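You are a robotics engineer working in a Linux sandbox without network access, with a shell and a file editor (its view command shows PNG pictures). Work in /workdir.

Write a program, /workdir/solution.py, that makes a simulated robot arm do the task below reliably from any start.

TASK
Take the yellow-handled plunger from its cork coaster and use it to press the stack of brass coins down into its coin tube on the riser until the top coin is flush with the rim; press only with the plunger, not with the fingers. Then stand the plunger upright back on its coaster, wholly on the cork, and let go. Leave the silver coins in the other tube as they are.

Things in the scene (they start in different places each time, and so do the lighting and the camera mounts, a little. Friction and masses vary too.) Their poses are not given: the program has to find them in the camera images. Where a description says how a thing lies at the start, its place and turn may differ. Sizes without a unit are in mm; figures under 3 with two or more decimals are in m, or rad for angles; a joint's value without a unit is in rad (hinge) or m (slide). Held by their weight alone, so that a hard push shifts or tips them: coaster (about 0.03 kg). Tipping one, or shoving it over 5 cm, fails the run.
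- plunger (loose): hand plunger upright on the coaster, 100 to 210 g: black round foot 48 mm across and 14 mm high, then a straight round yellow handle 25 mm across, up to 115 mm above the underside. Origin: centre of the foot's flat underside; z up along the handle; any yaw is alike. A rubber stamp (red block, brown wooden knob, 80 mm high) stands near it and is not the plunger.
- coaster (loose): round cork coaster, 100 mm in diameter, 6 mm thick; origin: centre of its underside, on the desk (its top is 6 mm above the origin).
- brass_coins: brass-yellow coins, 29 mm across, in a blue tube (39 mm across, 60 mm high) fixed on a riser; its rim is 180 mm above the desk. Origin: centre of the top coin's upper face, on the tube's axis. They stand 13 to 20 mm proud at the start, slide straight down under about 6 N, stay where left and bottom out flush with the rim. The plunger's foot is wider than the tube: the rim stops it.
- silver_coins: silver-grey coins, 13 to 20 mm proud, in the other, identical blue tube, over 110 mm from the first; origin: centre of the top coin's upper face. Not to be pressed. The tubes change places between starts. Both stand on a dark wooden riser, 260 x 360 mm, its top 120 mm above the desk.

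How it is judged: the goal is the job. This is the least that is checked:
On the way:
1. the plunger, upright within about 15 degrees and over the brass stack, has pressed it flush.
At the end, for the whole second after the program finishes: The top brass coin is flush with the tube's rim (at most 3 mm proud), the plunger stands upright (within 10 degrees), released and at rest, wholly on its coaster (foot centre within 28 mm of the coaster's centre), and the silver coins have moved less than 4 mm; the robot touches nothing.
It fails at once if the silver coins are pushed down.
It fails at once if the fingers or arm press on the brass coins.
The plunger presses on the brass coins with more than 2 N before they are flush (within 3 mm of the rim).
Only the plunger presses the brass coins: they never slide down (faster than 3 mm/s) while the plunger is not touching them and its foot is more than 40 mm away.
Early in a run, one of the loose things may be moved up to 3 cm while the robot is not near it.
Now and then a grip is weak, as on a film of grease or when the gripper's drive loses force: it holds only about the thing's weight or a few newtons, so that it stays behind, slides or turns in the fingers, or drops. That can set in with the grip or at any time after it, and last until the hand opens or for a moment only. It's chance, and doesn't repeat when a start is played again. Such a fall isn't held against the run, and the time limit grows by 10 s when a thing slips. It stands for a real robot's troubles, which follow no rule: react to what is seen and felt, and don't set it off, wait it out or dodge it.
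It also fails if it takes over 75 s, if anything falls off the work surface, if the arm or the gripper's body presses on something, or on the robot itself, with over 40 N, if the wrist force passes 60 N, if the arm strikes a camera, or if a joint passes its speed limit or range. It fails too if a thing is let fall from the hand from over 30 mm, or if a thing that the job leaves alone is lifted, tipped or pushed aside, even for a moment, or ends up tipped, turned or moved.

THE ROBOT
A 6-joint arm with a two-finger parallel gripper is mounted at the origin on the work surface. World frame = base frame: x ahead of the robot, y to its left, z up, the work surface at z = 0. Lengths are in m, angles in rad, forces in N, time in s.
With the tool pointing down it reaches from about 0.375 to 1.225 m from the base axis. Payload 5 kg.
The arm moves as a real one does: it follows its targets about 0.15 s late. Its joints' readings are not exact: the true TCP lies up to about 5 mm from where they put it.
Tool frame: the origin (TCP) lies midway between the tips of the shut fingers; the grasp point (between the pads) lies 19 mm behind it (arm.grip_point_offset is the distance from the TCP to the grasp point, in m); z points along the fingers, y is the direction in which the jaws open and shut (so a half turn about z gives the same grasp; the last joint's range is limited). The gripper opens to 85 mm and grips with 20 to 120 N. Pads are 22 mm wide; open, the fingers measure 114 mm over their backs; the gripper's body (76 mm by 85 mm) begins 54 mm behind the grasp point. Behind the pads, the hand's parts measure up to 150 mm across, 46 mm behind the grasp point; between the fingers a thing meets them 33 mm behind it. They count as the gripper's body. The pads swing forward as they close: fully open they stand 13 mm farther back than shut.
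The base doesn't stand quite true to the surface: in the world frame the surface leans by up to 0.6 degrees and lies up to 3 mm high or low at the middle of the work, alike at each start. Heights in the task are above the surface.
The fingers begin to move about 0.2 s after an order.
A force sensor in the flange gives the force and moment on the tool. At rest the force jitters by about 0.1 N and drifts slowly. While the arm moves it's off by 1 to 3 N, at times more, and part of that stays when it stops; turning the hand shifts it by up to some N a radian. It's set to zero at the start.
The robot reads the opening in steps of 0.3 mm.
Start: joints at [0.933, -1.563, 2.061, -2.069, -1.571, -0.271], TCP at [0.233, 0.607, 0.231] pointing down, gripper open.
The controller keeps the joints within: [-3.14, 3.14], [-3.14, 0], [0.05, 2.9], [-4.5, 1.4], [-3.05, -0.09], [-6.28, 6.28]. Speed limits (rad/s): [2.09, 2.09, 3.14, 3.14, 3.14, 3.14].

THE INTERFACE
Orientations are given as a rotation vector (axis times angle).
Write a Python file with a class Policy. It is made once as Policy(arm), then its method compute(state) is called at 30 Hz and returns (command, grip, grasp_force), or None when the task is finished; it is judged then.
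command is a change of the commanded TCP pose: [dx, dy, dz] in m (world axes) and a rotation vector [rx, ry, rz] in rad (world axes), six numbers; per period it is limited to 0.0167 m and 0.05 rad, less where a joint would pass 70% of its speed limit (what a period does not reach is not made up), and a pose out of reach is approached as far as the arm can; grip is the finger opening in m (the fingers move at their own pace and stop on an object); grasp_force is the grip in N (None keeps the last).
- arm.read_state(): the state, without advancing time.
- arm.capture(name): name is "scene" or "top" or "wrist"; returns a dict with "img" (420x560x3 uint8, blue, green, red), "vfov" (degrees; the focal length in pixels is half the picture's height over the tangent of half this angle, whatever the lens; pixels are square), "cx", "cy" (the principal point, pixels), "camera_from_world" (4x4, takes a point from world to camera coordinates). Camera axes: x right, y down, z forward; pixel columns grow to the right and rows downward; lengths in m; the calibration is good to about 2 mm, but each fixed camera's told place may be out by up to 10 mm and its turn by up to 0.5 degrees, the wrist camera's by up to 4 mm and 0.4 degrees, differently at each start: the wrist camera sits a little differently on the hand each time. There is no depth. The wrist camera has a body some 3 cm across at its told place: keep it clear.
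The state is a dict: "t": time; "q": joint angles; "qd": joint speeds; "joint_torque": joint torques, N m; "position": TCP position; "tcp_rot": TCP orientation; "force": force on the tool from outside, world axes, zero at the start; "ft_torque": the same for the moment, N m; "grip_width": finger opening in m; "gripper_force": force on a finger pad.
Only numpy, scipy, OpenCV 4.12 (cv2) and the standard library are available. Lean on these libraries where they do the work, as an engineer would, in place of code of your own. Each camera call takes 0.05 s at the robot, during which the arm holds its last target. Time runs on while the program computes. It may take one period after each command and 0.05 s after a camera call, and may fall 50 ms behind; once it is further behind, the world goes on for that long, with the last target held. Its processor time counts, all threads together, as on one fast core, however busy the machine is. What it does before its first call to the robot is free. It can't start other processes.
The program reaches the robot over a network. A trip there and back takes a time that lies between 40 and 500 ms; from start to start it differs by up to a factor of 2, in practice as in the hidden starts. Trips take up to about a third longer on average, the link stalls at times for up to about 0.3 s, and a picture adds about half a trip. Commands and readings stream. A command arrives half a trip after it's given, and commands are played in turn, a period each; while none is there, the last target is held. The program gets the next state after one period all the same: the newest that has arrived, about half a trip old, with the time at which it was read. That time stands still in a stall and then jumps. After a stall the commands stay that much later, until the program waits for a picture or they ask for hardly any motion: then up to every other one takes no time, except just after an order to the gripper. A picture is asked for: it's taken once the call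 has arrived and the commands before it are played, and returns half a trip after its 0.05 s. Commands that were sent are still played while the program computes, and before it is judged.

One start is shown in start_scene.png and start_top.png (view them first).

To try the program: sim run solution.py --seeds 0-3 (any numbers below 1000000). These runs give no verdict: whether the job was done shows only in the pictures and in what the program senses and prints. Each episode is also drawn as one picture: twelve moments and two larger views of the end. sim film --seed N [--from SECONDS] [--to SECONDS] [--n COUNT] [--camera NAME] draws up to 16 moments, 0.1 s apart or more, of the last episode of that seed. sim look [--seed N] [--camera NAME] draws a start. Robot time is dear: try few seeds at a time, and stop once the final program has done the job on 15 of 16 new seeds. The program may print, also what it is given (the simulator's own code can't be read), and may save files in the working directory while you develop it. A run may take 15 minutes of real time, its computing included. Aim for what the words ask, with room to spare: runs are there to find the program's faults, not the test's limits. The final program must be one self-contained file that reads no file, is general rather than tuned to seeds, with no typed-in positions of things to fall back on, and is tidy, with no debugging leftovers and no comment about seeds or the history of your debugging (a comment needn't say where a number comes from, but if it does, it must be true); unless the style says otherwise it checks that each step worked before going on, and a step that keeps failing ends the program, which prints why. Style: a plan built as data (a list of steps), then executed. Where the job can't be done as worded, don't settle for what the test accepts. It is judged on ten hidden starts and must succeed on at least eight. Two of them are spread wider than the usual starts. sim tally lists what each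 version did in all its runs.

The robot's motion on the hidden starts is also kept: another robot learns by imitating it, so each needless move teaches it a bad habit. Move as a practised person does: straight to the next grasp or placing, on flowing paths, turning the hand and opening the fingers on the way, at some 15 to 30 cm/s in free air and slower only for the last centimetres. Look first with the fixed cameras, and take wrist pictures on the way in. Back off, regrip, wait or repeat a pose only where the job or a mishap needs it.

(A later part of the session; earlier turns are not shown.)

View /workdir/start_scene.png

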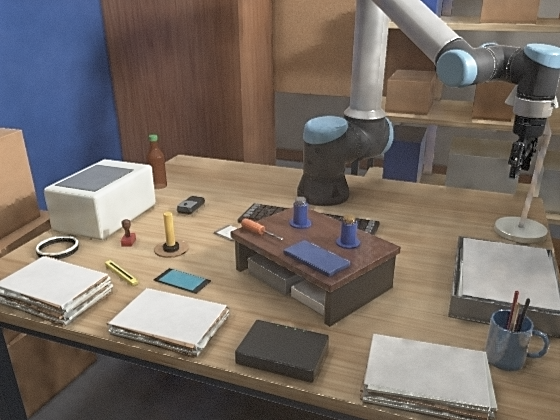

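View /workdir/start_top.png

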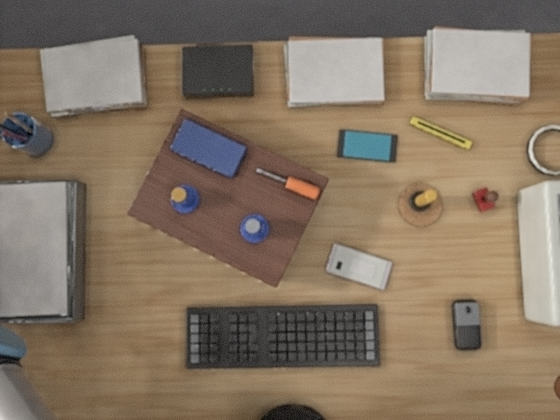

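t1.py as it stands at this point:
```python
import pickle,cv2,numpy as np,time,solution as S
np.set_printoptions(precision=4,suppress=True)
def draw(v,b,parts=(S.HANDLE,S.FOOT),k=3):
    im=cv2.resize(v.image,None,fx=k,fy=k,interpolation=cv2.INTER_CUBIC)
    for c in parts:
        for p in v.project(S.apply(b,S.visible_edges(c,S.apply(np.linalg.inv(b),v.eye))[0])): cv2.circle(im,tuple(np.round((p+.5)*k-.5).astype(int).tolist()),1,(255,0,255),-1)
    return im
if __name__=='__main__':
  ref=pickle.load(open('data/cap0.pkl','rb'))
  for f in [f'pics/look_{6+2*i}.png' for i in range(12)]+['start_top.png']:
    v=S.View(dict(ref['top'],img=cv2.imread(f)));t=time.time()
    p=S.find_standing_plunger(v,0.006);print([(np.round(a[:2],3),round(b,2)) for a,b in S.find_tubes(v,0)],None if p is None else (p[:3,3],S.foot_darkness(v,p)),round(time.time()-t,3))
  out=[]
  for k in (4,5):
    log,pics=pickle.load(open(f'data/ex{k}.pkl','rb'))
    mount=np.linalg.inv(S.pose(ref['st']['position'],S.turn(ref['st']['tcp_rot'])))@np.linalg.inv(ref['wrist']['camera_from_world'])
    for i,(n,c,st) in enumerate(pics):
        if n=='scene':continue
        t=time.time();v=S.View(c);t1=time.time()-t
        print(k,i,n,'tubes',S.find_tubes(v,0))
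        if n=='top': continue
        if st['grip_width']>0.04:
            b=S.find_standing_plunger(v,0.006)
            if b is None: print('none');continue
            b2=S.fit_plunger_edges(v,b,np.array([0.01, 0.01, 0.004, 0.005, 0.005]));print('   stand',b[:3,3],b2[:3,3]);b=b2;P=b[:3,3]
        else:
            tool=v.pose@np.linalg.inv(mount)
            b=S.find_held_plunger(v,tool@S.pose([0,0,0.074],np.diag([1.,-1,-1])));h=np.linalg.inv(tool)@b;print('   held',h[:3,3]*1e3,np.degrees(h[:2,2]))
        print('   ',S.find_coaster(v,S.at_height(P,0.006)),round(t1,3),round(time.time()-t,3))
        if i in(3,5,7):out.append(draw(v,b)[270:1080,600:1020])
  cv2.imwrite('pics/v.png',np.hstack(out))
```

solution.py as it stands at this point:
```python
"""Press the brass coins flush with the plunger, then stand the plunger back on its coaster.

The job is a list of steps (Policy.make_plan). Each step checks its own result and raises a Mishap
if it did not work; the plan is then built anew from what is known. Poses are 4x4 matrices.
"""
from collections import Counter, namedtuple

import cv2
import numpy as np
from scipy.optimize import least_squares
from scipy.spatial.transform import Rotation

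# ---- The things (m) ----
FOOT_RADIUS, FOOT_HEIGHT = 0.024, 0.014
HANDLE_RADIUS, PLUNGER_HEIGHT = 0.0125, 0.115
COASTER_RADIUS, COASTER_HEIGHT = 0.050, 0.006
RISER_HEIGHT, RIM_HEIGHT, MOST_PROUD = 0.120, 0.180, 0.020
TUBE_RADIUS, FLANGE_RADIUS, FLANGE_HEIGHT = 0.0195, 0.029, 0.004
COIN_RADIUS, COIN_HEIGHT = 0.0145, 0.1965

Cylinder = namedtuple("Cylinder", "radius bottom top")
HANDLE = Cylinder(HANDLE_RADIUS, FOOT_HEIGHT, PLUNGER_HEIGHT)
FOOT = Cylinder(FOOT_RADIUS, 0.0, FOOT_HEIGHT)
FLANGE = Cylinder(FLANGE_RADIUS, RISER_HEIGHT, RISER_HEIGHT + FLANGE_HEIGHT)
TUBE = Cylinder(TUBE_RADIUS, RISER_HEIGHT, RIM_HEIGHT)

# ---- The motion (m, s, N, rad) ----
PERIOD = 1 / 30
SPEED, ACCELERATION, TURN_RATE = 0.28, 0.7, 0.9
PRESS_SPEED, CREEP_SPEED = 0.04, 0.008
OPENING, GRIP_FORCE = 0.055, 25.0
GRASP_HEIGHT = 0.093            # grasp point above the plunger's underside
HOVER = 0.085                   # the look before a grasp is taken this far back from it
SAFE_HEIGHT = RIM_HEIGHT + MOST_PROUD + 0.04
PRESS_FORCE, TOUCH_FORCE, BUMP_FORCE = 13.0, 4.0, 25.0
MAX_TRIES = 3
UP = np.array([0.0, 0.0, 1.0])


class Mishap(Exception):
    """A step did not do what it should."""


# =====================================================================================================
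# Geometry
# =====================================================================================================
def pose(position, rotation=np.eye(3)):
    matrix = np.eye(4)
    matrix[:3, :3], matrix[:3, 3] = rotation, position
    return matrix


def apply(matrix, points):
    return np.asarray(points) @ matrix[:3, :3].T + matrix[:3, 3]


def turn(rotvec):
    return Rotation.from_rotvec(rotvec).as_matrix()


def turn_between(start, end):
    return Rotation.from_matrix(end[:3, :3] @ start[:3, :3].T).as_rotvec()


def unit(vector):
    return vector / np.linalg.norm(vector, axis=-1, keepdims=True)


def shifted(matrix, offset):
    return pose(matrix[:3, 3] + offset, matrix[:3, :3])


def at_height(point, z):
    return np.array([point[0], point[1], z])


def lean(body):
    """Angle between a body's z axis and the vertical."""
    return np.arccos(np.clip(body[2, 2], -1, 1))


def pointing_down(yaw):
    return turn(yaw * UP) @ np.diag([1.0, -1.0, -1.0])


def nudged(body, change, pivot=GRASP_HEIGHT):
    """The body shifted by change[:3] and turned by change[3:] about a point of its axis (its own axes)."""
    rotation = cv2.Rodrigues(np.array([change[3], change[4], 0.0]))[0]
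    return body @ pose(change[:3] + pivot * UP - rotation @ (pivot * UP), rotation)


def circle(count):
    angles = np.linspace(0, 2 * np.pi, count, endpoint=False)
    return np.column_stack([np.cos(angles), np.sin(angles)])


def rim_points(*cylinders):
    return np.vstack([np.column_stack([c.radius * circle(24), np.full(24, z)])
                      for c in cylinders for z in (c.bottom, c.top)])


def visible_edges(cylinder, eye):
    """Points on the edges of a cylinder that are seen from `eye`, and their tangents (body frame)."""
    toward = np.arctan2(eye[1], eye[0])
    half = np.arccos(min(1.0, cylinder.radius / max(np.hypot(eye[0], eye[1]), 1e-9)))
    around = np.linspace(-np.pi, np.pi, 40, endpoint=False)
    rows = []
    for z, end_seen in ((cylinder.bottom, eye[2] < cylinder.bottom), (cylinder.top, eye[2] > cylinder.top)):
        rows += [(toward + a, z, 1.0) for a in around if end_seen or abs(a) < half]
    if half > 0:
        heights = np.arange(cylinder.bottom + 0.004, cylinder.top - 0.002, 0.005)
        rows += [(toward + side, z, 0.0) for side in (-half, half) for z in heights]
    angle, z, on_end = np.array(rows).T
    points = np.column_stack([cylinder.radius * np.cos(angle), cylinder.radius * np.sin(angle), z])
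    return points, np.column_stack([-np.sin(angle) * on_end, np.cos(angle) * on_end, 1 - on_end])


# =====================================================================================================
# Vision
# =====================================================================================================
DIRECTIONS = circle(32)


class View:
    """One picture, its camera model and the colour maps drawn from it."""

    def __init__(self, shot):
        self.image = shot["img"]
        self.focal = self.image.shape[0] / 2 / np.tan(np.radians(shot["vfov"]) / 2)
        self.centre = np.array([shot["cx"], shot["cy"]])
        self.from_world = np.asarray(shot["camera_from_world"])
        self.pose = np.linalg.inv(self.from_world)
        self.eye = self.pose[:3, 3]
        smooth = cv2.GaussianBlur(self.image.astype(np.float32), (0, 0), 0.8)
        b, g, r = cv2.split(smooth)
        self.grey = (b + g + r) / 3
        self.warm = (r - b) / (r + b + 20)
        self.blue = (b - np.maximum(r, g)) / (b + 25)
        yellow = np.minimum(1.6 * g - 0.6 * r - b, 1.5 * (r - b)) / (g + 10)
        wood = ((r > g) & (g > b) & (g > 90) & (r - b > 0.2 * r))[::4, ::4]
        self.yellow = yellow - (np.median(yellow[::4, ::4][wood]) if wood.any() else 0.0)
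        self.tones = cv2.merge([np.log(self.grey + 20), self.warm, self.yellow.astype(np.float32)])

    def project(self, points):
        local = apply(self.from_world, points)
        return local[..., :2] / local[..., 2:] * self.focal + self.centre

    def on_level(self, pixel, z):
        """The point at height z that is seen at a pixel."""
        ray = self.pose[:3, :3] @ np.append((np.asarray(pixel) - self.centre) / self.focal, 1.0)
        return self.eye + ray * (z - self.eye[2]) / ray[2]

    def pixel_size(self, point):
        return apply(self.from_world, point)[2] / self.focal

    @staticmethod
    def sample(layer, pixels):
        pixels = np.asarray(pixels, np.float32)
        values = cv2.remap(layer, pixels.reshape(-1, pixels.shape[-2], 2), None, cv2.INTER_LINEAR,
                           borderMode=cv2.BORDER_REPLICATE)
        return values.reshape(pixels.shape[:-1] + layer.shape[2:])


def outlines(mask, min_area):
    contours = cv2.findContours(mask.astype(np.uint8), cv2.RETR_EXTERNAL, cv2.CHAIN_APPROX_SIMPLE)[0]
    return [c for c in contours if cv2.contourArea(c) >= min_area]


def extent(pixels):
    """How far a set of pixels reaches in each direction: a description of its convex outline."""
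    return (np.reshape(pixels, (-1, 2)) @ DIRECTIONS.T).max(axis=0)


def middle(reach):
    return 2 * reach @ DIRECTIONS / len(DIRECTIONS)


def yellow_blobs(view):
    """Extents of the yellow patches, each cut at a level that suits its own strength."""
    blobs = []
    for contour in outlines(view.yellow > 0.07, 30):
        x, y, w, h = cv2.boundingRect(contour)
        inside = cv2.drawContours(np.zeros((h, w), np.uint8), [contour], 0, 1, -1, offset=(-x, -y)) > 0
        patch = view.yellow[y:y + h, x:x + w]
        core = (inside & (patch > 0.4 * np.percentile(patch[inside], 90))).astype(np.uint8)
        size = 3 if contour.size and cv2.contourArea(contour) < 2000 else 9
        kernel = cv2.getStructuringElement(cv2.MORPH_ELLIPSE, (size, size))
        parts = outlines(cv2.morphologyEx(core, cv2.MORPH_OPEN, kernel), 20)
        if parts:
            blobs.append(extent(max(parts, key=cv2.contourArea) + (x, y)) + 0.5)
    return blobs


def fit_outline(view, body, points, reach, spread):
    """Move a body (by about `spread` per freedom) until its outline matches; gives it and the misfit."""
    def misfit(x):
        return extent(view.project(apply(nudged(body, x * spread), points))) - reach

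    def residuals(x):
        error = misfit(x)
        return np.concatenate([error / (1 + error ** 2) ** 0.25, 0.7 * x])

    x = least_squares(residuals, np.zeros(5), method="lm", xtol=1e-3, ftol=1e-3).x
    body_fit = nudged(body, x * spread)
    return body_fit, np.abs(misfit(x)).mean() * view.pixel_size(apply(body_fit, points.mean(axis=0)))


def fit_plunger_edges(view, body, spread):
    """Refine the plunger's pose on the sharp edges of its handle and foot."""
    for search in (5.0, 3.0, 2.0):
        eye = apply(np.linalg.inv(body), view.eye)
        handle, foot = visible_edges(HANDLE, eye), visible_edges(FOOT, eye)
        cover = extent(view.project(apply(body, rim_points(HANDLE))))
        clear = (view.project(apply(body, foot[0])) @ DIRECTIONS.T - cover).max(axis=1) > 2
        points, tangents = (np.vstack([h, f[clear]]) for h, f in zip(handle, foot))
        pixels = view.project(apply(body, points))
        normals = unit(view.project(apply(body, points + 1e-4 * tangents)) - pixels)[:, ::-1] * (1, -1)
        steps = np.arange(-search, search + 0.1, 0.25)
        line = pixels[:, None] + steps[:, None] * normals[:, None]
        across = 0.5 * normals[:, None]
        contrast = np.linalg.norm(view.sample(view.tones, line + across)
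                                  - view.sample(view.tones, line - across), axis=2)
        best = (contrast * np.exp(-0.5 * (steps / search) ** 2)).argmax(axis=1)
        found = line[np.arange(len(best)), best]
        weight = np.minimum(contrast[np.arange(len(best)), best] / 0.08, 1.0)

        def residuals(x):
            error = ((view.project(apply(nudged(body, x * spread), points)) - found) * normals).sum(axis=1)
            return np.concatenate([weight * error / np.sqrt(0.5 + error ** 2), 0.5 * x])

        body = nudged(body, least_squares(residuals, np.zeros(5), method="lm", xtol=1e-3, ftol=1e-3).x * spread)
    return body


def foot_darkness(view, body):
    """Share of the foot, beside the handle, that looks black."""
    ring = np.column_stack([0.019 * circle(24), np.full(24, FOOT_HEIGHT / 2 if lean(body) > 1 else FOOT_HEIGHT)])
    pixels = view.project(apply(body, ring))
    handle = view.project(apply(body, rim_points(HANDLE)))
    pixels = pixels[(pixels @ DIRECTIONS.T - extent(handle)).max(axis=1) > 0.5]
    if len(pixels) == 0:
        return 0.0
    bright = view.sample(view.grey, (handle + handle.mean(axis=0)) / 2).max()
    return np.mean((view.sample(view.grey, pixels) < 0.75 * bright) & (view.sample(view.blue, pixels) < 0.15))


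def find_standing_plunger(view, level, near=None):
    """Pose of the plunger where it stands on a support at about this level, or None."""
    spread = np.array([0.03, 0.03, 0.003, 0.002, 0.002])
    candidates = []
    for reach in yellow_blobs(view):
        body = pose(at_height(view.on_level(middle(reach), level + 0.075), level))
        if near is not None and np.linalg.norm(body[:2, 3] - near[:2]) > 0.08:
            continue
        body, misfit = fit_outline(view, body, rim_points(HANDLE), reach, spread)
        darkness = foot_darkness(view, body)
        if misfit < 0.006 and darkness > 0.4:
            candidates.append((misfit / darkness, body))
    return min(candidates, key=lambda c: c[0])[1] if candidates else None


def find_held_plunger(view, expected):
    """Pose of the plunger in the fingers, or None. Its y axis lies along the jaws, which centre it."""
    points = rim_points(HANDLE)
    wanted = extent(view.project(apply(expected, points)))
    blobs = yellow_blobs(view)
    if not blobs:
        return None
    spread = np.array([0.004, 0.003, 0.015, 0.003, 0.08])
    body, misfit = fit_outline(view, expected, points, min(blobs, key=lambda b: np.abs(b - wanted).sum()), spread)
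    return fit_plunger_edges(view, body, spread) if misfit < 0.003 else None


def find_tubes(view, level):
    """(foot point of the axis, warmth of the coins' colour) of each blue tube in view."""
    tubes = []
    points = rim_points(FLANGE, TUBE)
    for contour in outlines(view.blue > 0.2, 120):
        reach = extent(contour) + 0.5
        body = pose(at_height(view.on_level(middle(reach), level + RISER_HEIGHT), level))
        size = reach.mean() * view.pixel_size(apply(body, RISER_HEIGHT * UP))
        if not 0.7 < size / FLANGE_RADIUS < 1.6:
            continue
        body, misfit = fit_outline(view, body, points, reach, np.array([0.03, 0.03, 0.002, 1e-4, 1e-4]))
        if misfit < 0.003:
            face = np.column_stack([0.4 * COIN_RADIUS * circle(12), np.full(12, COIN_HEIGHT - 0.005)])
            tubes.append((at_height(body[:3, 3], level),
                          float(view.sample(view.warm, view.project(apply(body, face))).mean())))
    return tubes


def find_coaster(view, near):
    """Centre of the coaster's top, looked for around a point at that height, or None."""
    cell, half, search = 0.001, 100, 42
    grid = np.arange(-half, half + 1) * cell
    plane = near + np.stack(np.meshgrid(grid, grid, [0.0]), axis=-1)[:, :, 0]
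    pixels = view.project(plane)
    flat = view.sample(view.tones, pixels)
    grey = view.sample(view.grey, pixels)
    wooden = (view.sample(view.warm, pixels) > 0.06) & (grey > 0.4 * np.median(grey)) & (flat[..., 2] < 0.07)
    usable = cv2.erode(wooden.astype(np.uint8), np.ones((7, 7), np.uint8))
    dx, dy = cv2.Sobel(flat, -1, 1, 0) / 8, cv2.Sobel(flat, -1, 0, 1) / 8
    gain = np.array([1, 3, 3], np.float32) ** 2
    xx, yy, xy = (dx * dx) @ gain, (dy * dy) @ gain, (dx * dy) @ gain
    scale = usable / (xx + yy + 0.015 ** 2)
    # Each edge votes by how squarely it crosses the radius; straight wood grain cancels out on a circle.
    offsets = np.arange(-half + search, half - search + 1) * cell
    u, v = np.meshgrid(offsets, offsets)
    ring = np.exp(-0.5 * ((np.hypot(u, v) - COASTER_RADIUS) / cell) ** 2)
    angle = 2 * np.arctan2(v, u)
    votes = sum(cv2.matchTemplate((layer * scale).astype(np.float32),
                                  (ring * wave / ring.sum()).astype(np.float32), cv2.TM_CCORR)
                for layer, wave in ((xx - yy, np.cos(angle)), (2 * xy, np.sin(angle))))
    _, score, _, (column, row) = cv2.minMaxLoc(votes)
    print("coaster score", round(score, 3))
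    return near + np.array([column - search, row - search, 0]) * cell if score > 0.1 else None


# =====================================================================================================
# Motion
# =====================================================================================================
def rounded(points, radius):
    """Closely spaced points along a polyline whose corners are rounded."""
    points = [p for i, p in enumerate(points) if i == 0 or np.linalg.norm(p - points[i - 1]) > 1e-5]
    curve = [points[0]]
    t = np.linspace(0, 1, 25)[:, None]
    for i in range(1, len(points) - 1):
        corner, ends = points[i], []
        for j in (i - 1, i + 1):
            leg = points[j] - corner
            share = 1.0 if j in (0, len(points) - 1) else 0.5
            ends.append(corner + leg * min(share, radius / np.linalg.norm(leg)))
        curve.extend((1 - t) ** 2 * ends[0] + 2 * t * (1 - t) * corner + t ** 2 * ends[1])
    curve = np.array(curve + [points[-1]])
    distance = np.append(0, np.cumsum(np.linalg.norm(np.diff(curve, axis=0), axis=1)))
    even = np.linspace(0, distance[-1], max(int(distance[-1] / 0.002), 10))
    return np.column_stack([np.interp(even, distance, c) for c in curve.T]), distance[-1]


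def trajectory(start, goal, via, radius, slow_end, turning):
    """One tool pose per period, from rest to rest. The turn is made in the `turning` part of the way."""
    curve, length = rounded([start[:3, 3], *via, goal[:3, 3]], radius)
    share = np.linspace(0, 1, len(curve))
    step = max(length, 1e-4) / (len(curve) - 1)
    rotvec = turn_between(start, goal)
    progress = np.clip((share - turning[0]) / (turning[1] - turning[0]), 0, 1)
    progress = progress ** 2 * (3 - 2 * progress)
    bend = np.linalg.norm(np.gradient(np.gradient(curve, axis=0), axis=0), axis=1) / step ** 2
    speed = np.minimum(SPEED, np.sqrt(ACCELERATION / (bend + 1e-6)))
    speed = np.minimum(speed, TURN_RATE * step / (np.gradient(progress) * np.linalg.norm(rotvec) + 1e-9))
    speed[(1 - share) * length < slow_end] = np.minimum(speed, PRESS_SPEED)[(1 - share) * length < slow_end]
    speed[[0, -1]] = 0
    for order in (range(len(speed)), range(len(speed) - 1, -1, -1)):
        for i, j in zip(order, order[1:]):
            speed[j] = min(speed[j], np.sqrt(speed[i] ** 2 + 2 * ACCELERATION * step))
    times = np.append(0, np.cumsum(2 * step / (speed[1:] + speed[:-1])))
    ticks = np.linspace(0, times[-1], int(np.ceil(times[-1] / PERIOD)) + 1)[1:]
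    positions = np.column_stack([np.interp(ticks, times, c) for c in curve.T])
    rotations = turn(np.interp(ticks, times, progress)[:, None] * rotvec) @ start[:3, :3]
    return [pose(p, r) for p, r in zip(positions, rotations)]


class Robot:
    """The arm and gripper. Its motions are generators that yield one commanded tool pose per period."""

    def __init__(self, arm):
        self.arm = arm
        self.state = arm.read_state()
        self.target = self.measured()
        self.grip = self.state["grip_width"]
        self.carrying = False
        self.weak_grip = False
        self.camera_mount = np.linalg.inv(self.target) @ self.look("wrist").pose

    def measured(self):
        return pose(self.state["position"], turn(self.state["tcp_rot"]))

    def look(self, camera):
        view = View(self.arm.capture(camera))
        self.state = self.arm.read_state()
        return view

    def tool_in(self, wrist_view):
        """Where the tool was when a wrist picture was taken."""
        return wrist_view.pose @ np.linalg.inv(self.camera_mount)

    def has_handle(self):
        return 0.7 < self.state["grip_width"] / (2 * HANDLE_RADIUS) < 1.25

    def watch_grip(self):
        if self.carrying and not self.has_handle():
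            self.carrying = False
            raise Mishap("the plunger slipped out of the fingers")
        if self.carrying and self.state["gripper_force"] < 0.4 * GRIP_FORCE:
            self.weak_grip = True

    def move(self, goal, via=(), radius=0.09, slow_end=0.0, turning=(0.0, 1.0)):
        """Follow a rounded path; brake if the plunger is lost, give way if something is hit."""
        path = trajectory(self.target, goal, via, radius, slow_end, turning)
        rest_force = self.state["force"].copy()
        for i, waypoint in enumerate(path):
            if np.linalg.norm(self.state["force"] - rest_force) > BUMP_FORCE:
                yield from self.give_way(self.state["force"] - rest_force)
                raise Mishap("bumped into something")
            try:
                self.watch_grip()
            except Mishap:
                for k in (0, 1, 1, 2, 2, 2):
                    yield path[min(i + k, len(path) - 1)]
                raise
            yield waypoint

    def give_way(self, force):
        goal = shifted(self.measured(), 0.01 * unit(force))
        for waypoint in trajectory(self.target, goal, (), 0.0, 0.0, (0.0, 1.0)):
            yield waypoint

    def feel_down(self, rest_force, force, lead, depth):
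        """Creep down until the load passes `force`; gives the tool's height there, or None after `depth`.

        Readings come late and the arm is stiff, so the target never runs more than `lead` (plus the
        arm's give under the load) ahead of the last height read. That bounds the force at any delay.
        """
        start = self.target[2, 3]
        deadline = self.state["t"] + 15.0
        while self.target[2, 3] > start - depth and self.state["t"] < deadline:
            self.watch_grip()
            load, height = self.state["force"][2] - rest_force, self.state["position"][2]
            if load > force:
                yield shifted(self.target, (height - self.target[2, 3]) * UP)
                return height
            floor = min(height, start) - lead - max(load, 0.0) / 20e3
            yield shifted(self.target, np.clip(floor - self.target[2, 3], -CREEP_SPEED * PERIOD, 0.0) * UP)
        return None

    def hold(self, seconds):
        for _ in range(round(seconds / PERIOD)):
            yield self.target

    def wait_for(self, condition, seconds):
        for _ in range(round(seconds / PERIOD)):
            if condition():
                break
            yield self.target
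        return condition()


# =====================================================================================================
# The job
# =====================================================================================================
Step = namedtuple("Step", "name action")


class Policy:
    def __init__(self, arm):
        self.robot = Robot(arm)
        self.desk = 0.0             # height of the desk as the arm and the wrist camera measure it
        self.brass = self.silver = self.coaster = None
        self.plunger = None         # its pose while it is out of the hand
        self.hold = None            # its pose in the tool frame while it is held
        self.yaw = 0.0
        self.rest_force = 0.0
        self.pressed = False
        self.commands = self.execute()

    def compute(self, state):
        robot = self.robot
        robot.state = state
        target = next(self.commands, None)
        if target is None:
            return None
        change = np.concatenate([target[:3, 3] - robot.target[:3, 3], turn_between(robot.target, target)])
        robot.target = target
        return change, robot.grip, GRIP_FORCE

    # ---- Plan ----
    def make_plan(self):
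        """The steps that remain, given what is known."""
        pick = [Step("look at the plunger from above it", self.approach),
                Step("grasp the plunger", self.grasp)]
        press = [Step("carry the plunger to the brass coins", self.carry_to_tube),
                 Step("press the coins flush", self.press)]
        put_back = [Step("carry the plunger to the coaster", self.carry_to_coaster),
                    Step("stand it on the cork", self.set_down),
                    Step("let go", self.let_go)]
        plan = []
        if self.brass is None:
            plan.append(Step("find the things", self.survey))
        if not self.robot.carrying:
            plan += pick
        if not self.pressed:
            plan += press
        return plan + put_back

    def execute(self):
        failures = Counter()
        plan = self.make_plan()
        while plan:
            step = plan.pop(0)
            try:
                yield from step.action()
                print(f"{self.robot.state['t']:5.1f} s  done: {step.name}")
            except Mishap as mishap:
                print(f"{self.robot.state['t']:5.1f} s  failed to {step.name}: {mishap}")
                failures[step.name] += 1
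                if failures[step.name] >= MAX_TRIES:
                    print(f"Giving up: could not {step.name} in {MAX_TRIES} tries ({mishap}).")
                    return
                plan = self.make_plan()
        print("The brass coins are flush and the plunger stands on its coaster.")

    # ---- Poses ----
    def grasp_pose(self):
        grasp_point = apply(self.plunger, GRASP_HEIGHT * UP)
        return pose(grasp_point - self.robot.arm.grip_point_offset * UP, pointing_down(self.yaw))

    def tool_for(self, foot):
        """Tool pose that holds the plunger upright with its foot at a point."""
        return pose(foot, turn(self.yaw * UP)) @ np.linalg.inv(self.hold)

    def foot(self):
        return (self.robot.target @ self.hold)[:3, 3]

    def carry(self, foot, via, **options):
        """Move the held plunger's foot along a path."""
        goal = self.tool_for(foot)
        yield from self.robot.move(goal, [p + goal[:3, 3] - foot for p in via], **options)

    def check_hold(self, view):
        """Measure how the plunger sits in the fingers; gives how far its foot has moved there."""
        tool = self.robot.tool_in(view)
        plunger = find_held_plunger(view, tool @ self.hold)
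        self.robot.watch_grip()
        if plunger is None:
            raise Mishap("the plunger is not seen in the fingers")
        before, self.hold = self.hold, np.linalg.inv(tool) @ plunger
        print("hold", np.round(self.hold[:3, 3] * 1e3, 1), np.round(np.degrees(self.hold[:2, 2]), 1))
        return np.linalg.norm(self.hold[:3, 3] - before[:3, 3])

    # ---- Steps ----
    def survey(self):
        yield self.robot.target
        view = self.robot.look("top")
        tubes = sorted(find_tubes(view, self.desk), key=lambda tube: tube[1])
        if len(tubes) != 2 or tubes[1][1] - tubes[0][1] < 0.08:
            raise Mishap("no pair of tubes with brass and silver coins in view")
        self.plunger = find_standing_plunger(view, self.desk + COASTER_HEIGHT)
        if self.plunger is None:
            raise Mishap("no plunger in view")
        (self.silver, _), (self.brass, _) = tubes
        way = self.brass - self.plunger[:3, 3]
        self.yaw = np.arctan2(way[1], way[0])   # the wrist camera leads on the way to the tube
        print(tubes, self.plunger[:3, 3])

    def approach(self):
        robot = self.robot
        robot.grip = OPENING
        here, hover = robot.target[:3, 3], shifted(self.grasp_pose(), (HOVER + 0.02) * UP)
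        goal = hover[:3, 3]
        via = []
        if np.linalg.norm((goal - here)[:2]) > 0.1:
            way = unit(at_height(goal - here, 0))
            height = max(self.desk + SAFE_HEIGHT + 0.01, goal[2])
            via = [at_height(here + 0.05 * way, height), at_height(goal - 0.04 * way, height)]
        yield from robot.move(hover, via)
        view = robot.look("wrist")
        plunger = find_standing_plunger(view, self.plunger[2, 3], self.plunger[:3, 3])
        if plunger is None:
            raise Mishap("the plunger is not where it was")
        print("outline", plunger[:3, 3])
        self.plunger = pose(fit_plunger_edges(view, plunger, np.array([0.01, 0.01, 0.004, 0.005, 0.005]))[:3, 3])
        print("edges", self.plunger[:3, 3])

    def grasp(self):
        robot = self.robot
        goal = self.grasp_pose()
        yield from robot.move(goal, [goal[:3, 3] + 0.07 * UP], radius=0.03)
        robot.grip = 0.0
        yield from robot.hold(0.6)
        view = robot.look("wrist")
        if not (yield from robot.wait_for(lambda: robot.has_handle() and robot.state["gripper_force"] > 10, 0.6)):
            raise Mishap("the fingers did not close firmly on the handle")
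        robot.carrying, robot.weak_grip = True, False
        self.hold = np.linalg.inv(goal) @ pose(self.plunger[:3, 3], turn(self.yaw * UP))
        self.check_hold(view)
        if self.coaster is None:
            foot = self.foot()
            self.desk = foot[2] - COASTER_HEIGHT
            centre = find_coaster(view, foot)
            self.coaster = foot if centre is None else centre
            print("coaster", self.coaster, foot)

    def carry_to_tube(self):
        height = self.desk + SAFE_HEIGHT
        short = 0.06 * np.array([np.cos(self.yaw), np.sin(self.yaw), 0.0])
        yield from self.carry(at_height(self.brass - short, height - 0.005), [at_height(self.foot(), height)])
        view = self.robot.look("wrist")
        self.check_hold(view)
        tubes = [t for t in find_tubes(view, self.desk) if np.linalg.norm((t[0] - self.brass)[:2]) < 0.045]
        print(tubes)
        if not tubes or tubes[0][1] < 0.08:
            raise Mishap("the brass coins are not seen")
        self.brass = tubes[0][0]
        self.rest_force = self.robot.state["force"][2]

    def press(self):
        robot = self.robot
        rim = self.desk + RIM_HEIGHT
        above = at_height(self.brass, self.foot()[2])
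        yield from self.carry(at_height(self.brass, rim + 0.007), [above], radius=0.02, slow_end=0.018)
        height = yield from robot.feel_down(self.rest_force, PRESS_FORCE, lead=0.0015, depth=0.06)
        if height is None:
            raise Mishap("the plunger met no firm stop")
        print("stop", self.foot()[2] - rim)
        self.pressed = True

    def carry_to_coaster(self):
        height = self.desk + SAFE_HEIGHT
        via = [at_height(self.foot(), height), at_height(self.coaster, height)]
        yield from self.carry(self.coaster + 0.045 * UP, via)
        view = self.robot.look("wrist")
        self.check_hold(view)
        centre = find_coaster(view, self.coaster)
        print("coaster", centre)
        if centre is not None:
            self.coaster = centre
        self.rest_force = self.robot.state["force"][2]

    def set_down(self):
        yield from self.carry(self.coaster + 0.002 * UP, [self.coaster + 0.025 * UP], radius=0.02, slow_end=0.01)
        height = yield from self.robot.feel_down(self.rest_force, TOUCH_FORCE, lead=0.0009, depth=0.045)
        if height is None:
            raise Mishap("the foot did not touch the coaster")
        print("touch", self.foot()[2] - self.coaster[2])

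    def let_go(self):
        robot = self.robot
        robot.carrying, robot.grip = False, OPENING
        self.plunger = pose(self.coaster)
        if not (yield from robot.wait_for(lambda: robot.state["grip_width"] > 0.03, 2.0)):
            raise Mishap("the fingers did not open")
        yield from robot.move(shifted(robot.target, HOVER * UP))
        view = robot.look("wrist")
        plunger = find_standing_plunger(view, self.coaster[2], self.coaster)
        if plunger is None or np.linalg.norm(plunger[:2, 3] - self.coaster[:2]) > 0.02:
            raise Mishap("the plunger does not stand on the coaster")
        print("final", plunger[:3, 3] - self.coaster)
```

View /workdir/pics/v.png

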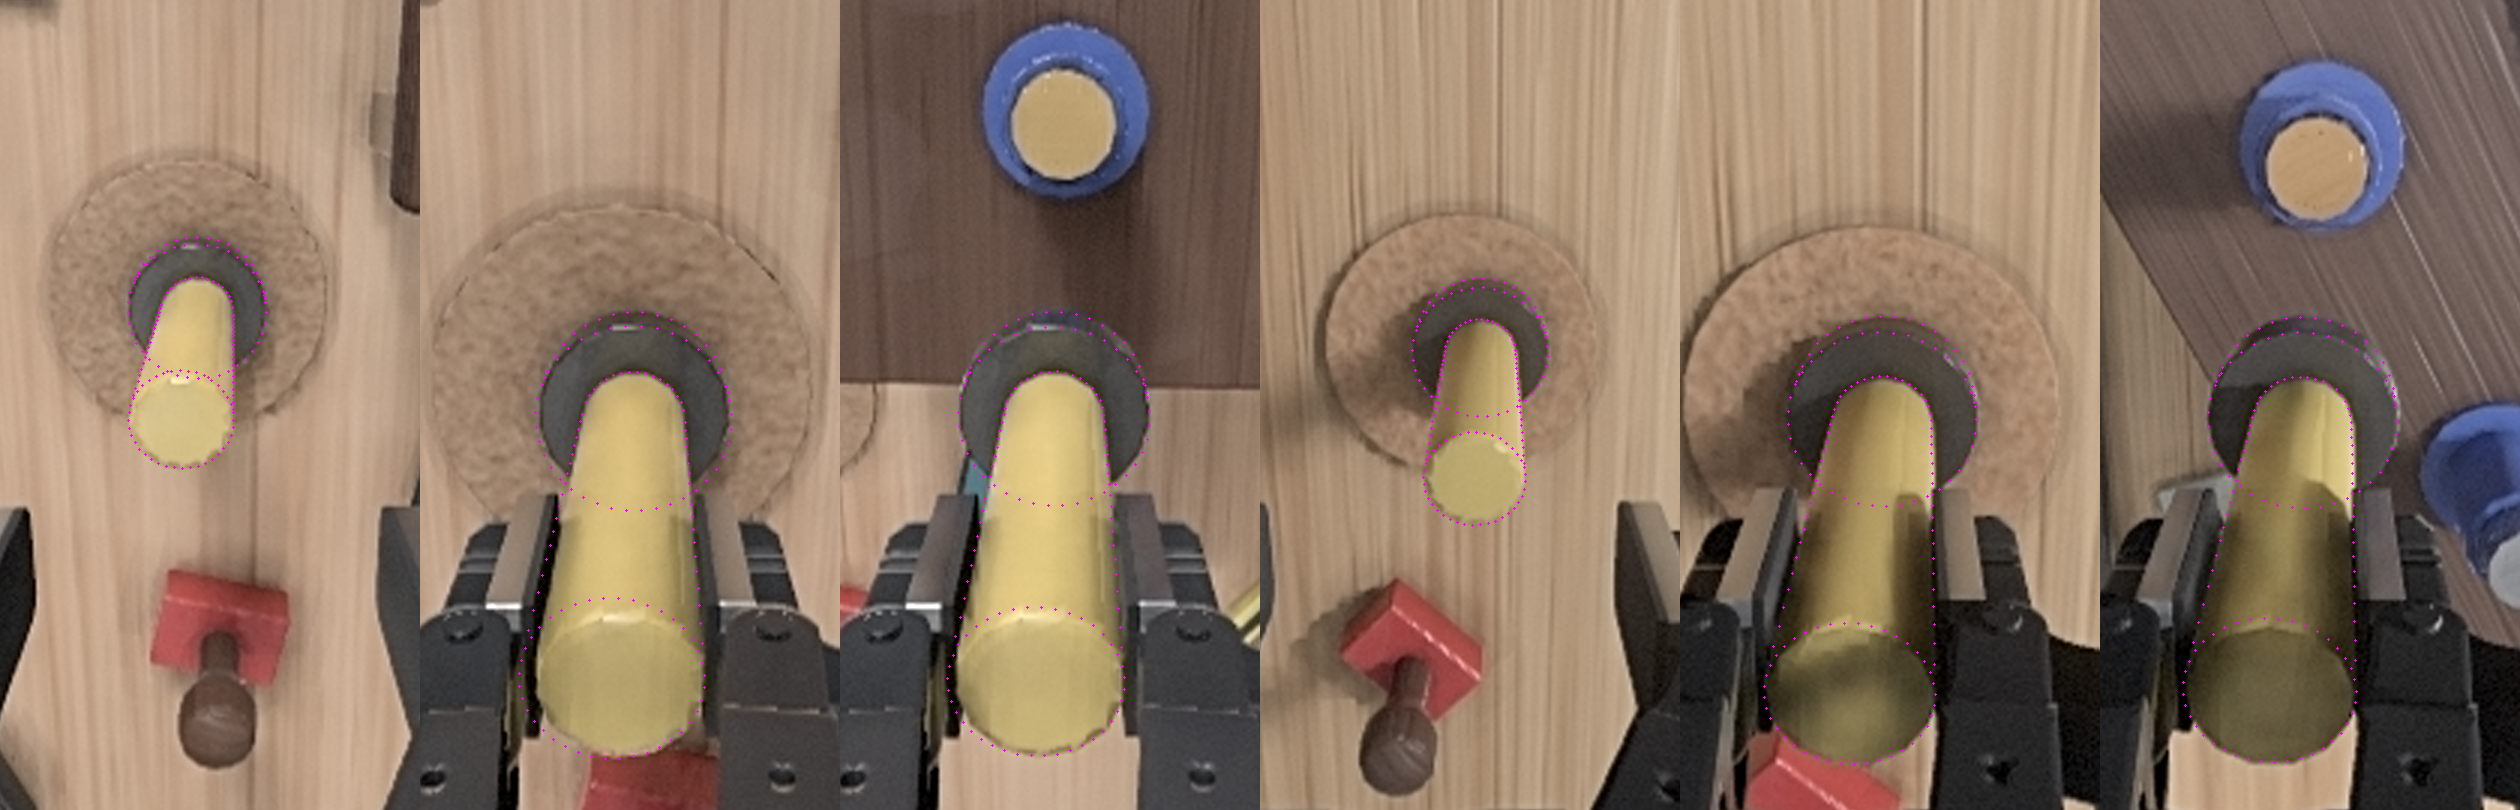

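```bash
cd /workdir; python3 - <<'E'
import re
s=open('solution.py').read()
a=s.index('def fit_plunger_edges'); b=s.index('def foot_darkness')
s=s[:a]+'''def edge_contrast(view, body, steps):
    """Edge strength on short lines across the plunger's predicted edges.

    Gives the edge points (body frame), the lines' outward directions, their pixels and the strengths.
    """
    eye = apply(np.linalg.inv(body), view.eye)
    handle, foot = visible_edges(HANDLE, eye), visible_edges(FOOT, eye)
    cover = extent(view.project(apply(body, rim_points(HANDLE))))

    def beyond_handle(points):
        outside = view.project(apply(body, points)) @ DIRECTIONS.T - cover
        return outside.max(axis=1)

    border, clear = beyond_handle(handle[0]) > -0.5, beyond_handle(foot[0]) > 2
    points, tangents = (np.vstack([h[border], f[clear]]) for h, f in zip(handle, foot))
    pixels = view.project(apply(body, points))
    normals = unit(view.project(apply(body, points + 1e-4 * tangents)) - pixels)[:, ::-1] * (1, -1)
    normals *= np.sign(((pixels - view.project(apply(body, points * UP))) * normals).sum(axis=1))[:, None]
    line = pixels[:, None] + steps[:, None] * normals[:, None]
    across = normals[:, None]
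    contrast = np.linalg.norm(view.sample(view.tones, line + 0.5 * across)
                              - view.sample(view.tones, line - 0.5 * across), axis=2)
    # The handle's edge has yellow on its inner side only; this tells it from the fingers' edges.
    drop = view.sample(view.yellow, line - 2.5 * across) - view.sample(view.yellow, line + 2.5 * across)
    inner = view.sample(view.yellow, line - 2.5 * across)
    likely = np.clip(drop / 0.1, 0.1, 1.0) * np.clip(inner / 0.15, 0.1, 1.0)
    contrast[:border.sum()] *= likely[:border.sum()]
    return points, normals, line, contrast


def fit_plunger_edges(view, body, spread):
    """Refine the plunger's pose on the sharp edges of its handle and foot; gives it and a score."""
    for search in (4.0, 3.0, 2.0, 1.5):
        steps = np.arange(-search, search + 0.1, 0.25)
        points, normals, line, contrast = edge_contrast(view, body, steps)
        best = np.arange(len(points)), (contrast * np.exp(-0.5 * (steps / search) ** 2)).argmax(axis=1)
        weight = np.minimum(contrast[best] / 0.06, 1.0)

        def residuals(x):
            error = ((view.project(apply(nudged(body, x * spread), points)) - line[best]) * normals).sum(axis=1)
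            return np.concatenate([weight * error / (0.3 + error ** 2) ** 0.35, 0.7 * x])

        body = nudged(body, least_squares(residuals, np.zeros(5), method="lm", xtol=1e-2, ftol=1e-2).x * spread)
    return body, np.sqrt(edge_contrast(view, body, np.zeros(1))[3]).mean()


'''+s[b:]
s=s.replace('''    return fit_plunger_edges(view, body, spread) if misfit < 0.003 else None
''','''    if misfit > 0.003:
        return None
    away = unit(apply(body, GRASP_HEIGHT * UP) - view.eye)      # distance is what the outline tells least well
    starts = [expected, body, shifted(body, 0.005 * away)]
    fits = [fit_plunger_edges(view, start, spread) for start in starts]
    print([(np.round((np.linalg.inv(expected)@f[0])[:3,3]*1e3,1),round(f[1],3)) for f in fits])
    return max(fits, key=lambda fit: fit[1])[0]
''')
s=s.replace('''        self.tones = cv2.merge([np.log(self.grey + 20), self.warm, self.yellow.astype(np.float32)])''','''        self.tones = cv2.merge([np.log(self.grey + 40), (r - b) / (r + b + 80), (2 * g - r - b) / (g + 80)])''')
s=s.replace("(flat[..., 2] < 0.07)","(view.sample(view.yellow, pixels) < 0.07)")
s=s.replace("def fit_outline(view, body, points, reach, spread):","def fit_outline(view, body, points, reach, spread, used=slice(None)):")
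s=s.replace("return extent(view.project(apply(nudged(body, x * spread), points))) - reach","return (extent(view.project(apply(nudged(body, x * spread), points))) - reach)[used]")
s=s.replace('''        body, misfit = fit_outline(view, body, points, reach, np.array([0.03, 0.03, 0.002, 1e-4, 1e-4]))
        if misfit < 0.003:''','''        blue_reach, coin_reach = (extent(view.project(apply(body, p))) for p in (points, rim_points(COINS)))
        uncovered = blue_reach - coin_reach > 3.0
        body, misfit = fit_outline(view, body, points, reach, np.array([0.03, 0.03, 0.002, 1e-4, 1e-4]), uncovered)
        print('   tube?',round(size,4),round(misfit,4),uncovered.sum(),body[:3,3])
        if misfit < 0.003:''')
s=s.replace("TUBE = Cylinder(TUBE_RADIUS, RISER_HEIGHT, RIM_HEIGHT)","TUBE = Cylinder(TUBE_RADIUS, RISER_HEIGHT, RIM_HEIGHT)\nCOINS = Cylinder(COIN_RADIUS, RIM_HEIGHT, COIN_HEIGHT)")
s=s.replace("0.005, 0.005]))[:3, 3])","0.005, 0.005]))[0][:3, 3])")
open('solution.py','w').write(s)
E
sed -i 's/0.005, 0.005\]));/0.005, 0.005]))[0];/' t1.py; python3 t1.py | grep -v coaster
```

```text
   tube? 0.0284 0.0006 20 [0.5689 0.1552 0.0003]
   tube? 0.0292 0.0007 18 [0.6098 0.2914 0.0002]
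[(array([0.569, 0.155]), 0.3), (array([0.61 , 0.291]), -0.02)] (array([ 0.5546, -0.291 ,  0.008 ]), np.float64(1.0)) 0.017
   tube? 0.03 0.001 20 [0.3805 0.2778 0.0004]
   tube? 0.0302 0.0013 23 [0.4235 0.1378 0.0007]
[(array([0.381, 0.278]), -0.0), (array([0.423, 0.138]), 0.31)] (array([ 0.5171, -0.2984,  0.0084]), np.float64(1.0)) 0.013
   tube? 0.0305 0.0012 19 [0.5285 0.3202 0.0003]
   tube? 0.0301 0.0011 20 [0.548  0.1906 0.0004]
[(array([0.528, 0.32 ]), -0.01), (array([0.548, 0.191]), 0.3)] (array([ 0.6136, -0.1622,  0.0059]), np.float64(1.0)) 0.011
   tube? 0.0278 0.0005 20 [0.526  0.2796 0.0002]
   tube? 0.0287 0.0007 21 [0.5637 0.1339 0.0003]
[(array([0.526, 0.28 ]), 0.28), (array([0.564, 0.134]), -0.01)] (array([ 0.5792, -0.1404,  0.0046]), np.float64(1.0)) 0.011
   tube? 0.0298 0.0012 19 [0.5476 0.3646 0.0003]
   tube? 0.0306 0.0013 20 [0.5486 0.2104 0.0005]
[(array([0.548, 0.365]), 0.28), (array([0.549, 0.21 ]), -0.02)] (array([ 0.4971, -0.2014,  0.0069]), np.float64(1.0)) 0.012
   tube? 0.0295 0.0011 24 [0.4821 0.0997 0.0007]
   tube? 0.0293 0.001 20 [0.5307 0.2309 0.0004]
[(array([0.482, 0.1  ]), 0.29), (array([0.531, 0.231]), -0.0)] (array([ 0.5574, -0.1682,  0.005 ]), np.float64(1.0)) 0.011
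   tube? 0.0288 0.0009 21 [0.5738 0.0696 0.0004]
   tube? 0.0289 0.0007 19 [0.6019 0.2148 0.0003]
[(array([0.574, 0.07 ]), 0.3), (array([0.602, 0.215]), -0.01)] (array([ 0.4797, -0.2063,  0.0048]), np.float64(1.0)) 0.012
   tube? 0.0288 0.0004 19 [0.5908 0.2812 0.0001]
   tube? 0.0278 0.0005 20 [0.6053 0.1399 0.0002]
[(array([0.591, 0.281]), -0.01), (array([0.605, 0.14 ]), 0.3)] (array([ 0.4354, -0.296 ,  0.0077]), np.float64(1.0)) 0.014
   tube? 0.031 0.0014 22 [0.5108 0.1149 0.0006]
   tube? 0.0295 0.001 20 [0.5836 0.2496 0.0004]
[(array([0.511, 0.115]), -0.03), (array([0.584, 0.25 ]), 0.29)] (array([ 0.6018, -0.1934,  0.0055]), np.float64(1.0)) 0.014
   tube? 0.0271 0.0004 19 [ 0.5897  0.3207 -0.    ]
   tube? 0.0274 0.0003 20 [0.5994 0.1568 0.    ]
[(array([0.59 , 0.321]), 0.0), (array([0.599, 0.157]), 0.3)] (array([ 0.418 , -0.1902,  0.0077]), np.float64(1.0)) 0.014
   tube? 0.0309 0.0014 20 [0.4948 0.2272 0.0004]
   tube? 0.0315 0.0015 21 [0.5518 0.1077 0.0005]
[(array([0.495, 0.227]), 0.31), (array([0.552, 0.108]), -0.02)] (array([ 0.4993, -0.2182,  0.0072]), np.float64(1.0)) 0.013
   tube? 0.0271 0.0006 19 [0.5248 0.3542 0.    ]
   tube? 0.0286 0.0006 20 [0.5271 0.1971 0.0002]
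[(array([0.525, 0.354]), 0.29), (array([0.527, 0.197]), -0.01)] (array([ 0.4971, -0.1737,  0.0074]), np.float64(1.0)) 0.013
   tube? 0.0298 0.0009 24 [0.4862 0.06   0.0006]
   tube? 0.0277 0.0005 20 [0.5527 0.2082 0.0002]
[(array([0.486, 0.06 ]), -0.01), (array([0.553, 0.208]), 0.31)] (array([ 0.5513, -0.3184,  0.0077]), np.float64(1.0)) 0.015
   tube? 0.0296 0.0014 22 [0.6058 0.0013 0.0006]
   tube? 0.0298 0.001 20 [0.6136 0.1614 0.0004]
4 0 top tubes [(array([0.6058, 0.0013, 0.    ]), 0.2911835014820099), (array([0.6136, 0.1614, 0.    ]), -0.012516400776803493)]
   tube? 0.0297 0.0007 21 [0.5997 0.001  0.0046]
   tube? 0.0293 0.0056 18 [ 0.7039  0.1241 -0.0036]
4 2 wrist tubes [(array([0.5997, 0.001 , 0.    ]), 0.22358115017414093)]
   stand [ 0.4528 -0.15    0.0135] [ 0.4444 -0.1612 -0.0027]
    [ 0.4424 -0.1512  0.006 ] 0.004 0.03
4 3 wrist tubes []
   stand [ 0.4519 -0.1506  0.0126] [ 0.451  -0.1553  0.0027]
    [ 0.447  -0.1503  0.006 ] 0.004 0.026
4 4 wrist tubes []
   stand [ 0.4524 -0.1525  0.0062] [ 0.4522 -0.1555  0.0029]
    [ 0.4462 -0.1505  0.006 ] 0.003 0.024
4 5 wrist tubes []
[(array([-4.3,  0. , -2.7]), np.float32(0.379)), (array([-4.3, -0. , -2.6]), np.float32(0.372)), (array([-4.3,  0. , -2.7]), np.float32(0.375))]
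   held [-4.2682 -0.0483 76.6719] [-0.078  -0.1244]
    [ 0.4472 -0.1495  0.006 ] 0.003 0.04
   tube? 0.0355 0.0005 18 [ 0.5983 -0.0008  0.0024]
4 6 wrist tubes [(array([ 0.5983, -0.0008,  0.    ]), 0.23049570620059967)]
[(array([-4.5,  0. , -2.4]), np.float32(0.402)), (array([-4.4, -0. , -2.3]), np.float32(0.401)), (array([-4.5,  0. , -2.7]), np.float32(0.399))]
   held [-4.4777 -0.0338 76.4451] [ 0.1523 -0.1901]
    [ 0.4452 -0.1495  0.006 ] 0.005 0.051
   tube? 0.0313 0.0006 32 [0.5993 0.0001 0.0094]
4 7 wrist tubes [(array([0.5993, 0.0001, 0.    ]), 0.22997762262821198)]
[(array([-4.4, -0. , -3.4]), np.float32(0.36)), (array([-4.3, -0.1, -3. ]), np.float32(0.353)), (array([-4.4, -0.1, -3.1]), np.float32(0.355))]
   held [-4.4363  0.0267 77.3915] [-0.3693 -0.237 ]
    [ 0.4442 -0.1525  0.006 ] 0.003 0.043
   tube? 0.0296 0.0008 20 [0.6134 0.1616 0.0004]
4 9 top tubes [(array([0.6134, 0.1616, 0.    ]), -0.013742432929575443)]
   tube? 0.0301 0.0007 24 [0.5998 0.001  0.0055]
   tube? 0.0249 0.006 17 [ 0.7009  0.1312 -0.0025]
4 10 wrist tubes [(array([0.5998, 0.001 , 0.    ]), 0.2258296012878418)]
[(array([-4.6, -0. , -4.1]), np.float32(0.335)), (array([-4.4, -0. , -3.6]), np.float32(0.343)), (array([-4.5,  0. , -3.8]), np.float32(0.355))]
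   held [-4.5197 -0.0357 77.7584] [-0.4937 -0.1858]
    [ 0.4432 -0.1555  0.006 ] 0.004 0.048
   tube? 0.0279 0.0005 19 [0.5998 0.0007 0.0028]
   tube? 0.0393 0.0045 18 [ 0.6978  0.1283 -0.0008]
   tube? 0.0309 0.0004 18 [0.6052 0.16   0.0028]
4 11 wrist tubes [(array([0.5998, 0.0007, 0.    ]), 0.11077924817800522), (array([0.6052, 0.16  , 0.    ]), -0.007392920553684235)]
[(array([-4.3,  0. , -2.3]), np.float32(0.349)), (array([-4.5,  0. , -2.7]), np.float32(0.344)), (array([-4.4, -0. , -2.7]), np.float32(0.344))]
   held [-4.3085 -0.0006 76.2613] [ 0.1289 -0.1797]
    [ 0.4422 -0.1565  0.006 ] 0.005 0.056
   tube? 0.029 0.0005 19 [0.5994 0.0007 0.002 ]
   tube? 0.0316 0.0045 18 [ 0.7029  0.1187 -0.0038]
   tube? 0.028 0.0004 18 [0.6052 0.16   0.0037]
4 12 wrist tubes [(array([0.5994, 0.0007, 0.    ]), 0.15314680337905884), (array([0.6052, 0.16  , 0.    ]), -0.3190635144710541)]
[(array([-4.1,  0.8, -2.8]), np.float32(0.36)), (array([-4. ,  0.9, -2.3]), np.float32(0.363)), (array([-4.1,  0.8, -2.4]), np.float32(0.363))]
   held [-4.0736 -0.8291 76.4193] [-0.1727  0.3346]
    [ 0.4442 -0.1505  0.006 ] 0.003 0.056
   tube? 0.0315 0.0007 22 [0.5996 0.0009 0.0042]
   tube? 0.0349 0.0044 18 [ 0.6991  0.1101 -0.0022]
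4 14 wrist tubes [(array([0.5996, 0.0009, 0.    ]), 0.22773434221744537)]
[(array([-4.7, -0. , -3.5]), np.float32(0.332)), (array([-4.5, -0. , -3. ]), np.float32(0.335)), (array([-4.7, -0. , -3.4]), np.float32(0.324))]
   held [-4.4772  0.0325 76.9662] [-0.2614 -0.323 ]
    [ 0.4432 -0.1545  0.006 ] 0.005 0.051
4 15 wrist tubes []
[(array([-4.5, -0. , -2.9]), np.float32(0.397)), (array([-4.5, -0. , -2.9]), np.float32(0.398)), (array([-4.5, -0. , -2.9]), np.float32(0.394))]
   held [-4.4808  0.0176 76.9271] [-0.1505 -0.2275]
    [ 0.4462 -0.1495  0.006 ] 0.004 0.044
4 16 wrist tubes []
[(array([-4.5,  0.1, -3.3]), np.float32(0.379)), (array([-4.6,  0.1, -3.5]), np.float32(0.38)), (array([-4.5,  0. , -3.1]), np.float32(0.375))]
   held [-4.5713 -0.0568 77.4605] [-0.3075 -0.1388]
    [ 0.4472 -0.1495  0.006 ] 0.005 0.044
4 17 wrist tubes []
   stand [ 0.4525 -0.1517  0.011 ] [ 0.4521 -0.1566  0.0011]
    [ 0.4481 -0.1496  0.006 ] 0.004 0.026
   tube? 0.0299 0.0012 20 [0.4284 0.2842 0.0004]
   tube? 0.0305 0.0015 22 [0.4971 0.1562 0.0006]
5 0 top tubes [(array([0.4284, 0.2842, 0.    ]), 0.3084399700164795), (array([0.4971, 0.1562, 0.    ]), -0.017323007807135582)]
   tube? 0.0296 0.0006 19 [0.4303 0.2741 0.0034]
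5 2 wrist tubes [(array([0.4303, 0.2741, 0.    ]), 0.22798217833042145)]
none
5 3 wrist tubes []
   stand [ 0.4994 -0.2081  0.0068] [ 0.4987 -0.211   0.0006]
    [ 0.4927 -0.212   0.006 ] 0.003 0.025
5 4 wrist tubes []
   stand [ 0.5001 -0.2092  0.0036] [ 0.4993 -0.2107  0.001 ]
    [ 0.4923 -0.2117  0.006 ] 0.004 0.026
5 5 wrist tubes []
[(array([-1.7,  3.3,  0.9]), np.float32(0.236)), (array([-6.6,  2.8, -5.3]), np.float32(0.333)), (array([-6.7,  2.8, -5.4]), np.float32(0.333))]
   held [-6.6626 -2.8332 79.4421] [-0.8222 -0.8245]
    [ 0.4923 -0.2117  0.006 ] 0.003 0.039
5 6 wrist tubes []
[(array([-6. ,  2.8, -4.3]), np.float32(0.373)), (array([-6.1,  2.8, -4.5]), np.float32(0.384)), (array([-6.2,  2.8, -4.7]), np.float32(0.383))]
   held [-6.0855 -2.7663 78.5177] [-0.7581 -0.8757]
    [ 0.4903 -0.2087  0.006 ] 0.003 0.042
   tube? 0.0335 0.0004 17 [0.5008 0.1439 0.0008]
   tube? 0.0305 0.0007 29 [0.4306 0.2735 0.0053]
5 7 wrist tubes [(array([0.5008, 0.1439, 0.    ]), -0.014311584644019604), (array([0.4306, 0.2735, 0.    ]), 0.22656916081905365)]
[(array([-6. ,  2.7, -3.1]), np.float32(0.362)), (array([-6.6,  2.9, -5.3]), np.float32(0.375)), (array([-6.5,  2.9, -5.3]), np.float32(0.375))]
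   held [-6.564  -2.9204 79.2857] [-0.8847 -0.7836]
    [ 0.5243 -0.1917  0.006 ] 0.003 0.046
   tube? 0.0305 0.0014 22 [0.4972 0.1561 0.0006]
5 9 top tubes [(array([0.4972, 0.1561, 0.    ]), -0.01587045192718506)]
   tube? 0.0348 0.0005 17 [0.5014 0.1435 0.    ]
   tube? 0.0294 0.0006 22 [0.4305 0.274  0.0043]
5 10 wrist tubes [(array([0.5014, 0.1435, 0.    ]), -0.015574789606034756), (array([0.4305, 0.274 , 0.    ]), 0.2289225459098816)]
[(array([-6.3,  2.8, -4.9]), np.float32(0.354)), (array([-6.7,  3. , -5.7]), np.float32(0.363)), (array([-6.6,  3. , -5.7]), np.float32(0.363))]
   held [-6.6328 -3.0015 79.6713] [-1.0579 -0.7436]
    [ 0.5413 -0.2527  0.006 ] 0.003 0.047
   tube? 0.0208 0.0023 18 [ 0.5036  0.141  -0.0019]
   tube? 0.0262 0.0006 19 [0.4305 0.2736 0.0019]
5 11 wrist tubes [(array([0.5036, 0.141 , 0.    ]), -0.011395390145480633), (array([0.4305, 0.2736, 0.    ]), 0.21286380290985107)]
[(array([-1.6,  2.3,  0. ]), np.float32(0.257)), (array([-6.7,  2.9, -5.8]), np.float32(0.368)), (array([-6.6,  3. , -5.9]), np.float32(0.367))]
   held [-6.6683 -2.9312 79.8014] [-1.1109 -0.7806]
    [ 0.5403 -0.1997  0.006 ] 0.003 0.047
   tube? 0.0246 0.0007 19 [0.4309 0.2734 0.0011]
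5 12 wrist tubes [(array([0.4309, 0.2734, 0.    ]), 0.2470373660326004)]
[(array([-1.7,  2.1,  6.3]), np.float32(0.226)), (array([-7.2,  3.7, -6.3]), np.float32(0.341)), (array([-7.3,  3.7, -6.4]), np.float32(0.342))]
   held [-7.2952 -3.6824 80.405 ] [-1.169  -0.3777]
    None 0.004 0.048
   tube? 0.0337 0.0009 18 [ 0.502   0.1431 -0.0004]
   tube? 0.0315 0.0007 20 [0.4303 0.2738 0.0032]
5 14 wrist tubes [(array([0.502 , 0.1431, 0.    ]), -0.013703685253858566), (array([0.4303, 0.2738, 0.    ]), 0.22756682336330414)]
[(array([-5.7,  2.7, -3.8]), np.float32(0.341)), (array([-6.7,  2.9, -5.9]), np.float32(0.363)), (array([-6.7,  2.9, -5.8]), np.float32(0.363))]
   held [-6.6628 -2.8976 79.8011] [-1.1433 -0.7904]
    [ 0.5413 -0.2457  0.006 ] 0.005 0.049
5 15 wrist tubes []
[(array([-6.3,  2.9, -5. ]), np.float32(0.372)), (array([-6.2,  2.8, -4.7]), np.float32(0.386)), (array([-6.2,  2.8, -4.7]), np.float32(0.387))]
   held [-6.1989 -2.8371 78.6995] [-0.8654 -0.8553]
    [ 0.4923 -0.2127  0.006 ] 0.003 0.044
5 16 wrist tubes []
[(array([-6.1,  3. , -4.9]), np.float32(0.327)), (array([-6.2,  2.9, -4.8]), np.float32(0.335)), (array([-6.3,  2.8, -4.8]), np.float32(0.335))]
   held [-6.2982 -2.8456 78.7729] [-0.6726 -0.7982]
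    [ 0.4923 -0.2117  0.006 ] 0.003 0.045
5 17 wrist tubes []
   stand [ 0.4961 -0.2091  0.0058] [ 0.4952 -0.2115 -0.    ]
    [ 0.4922 -0.2125  0.006 ] 0.004 0.028
```

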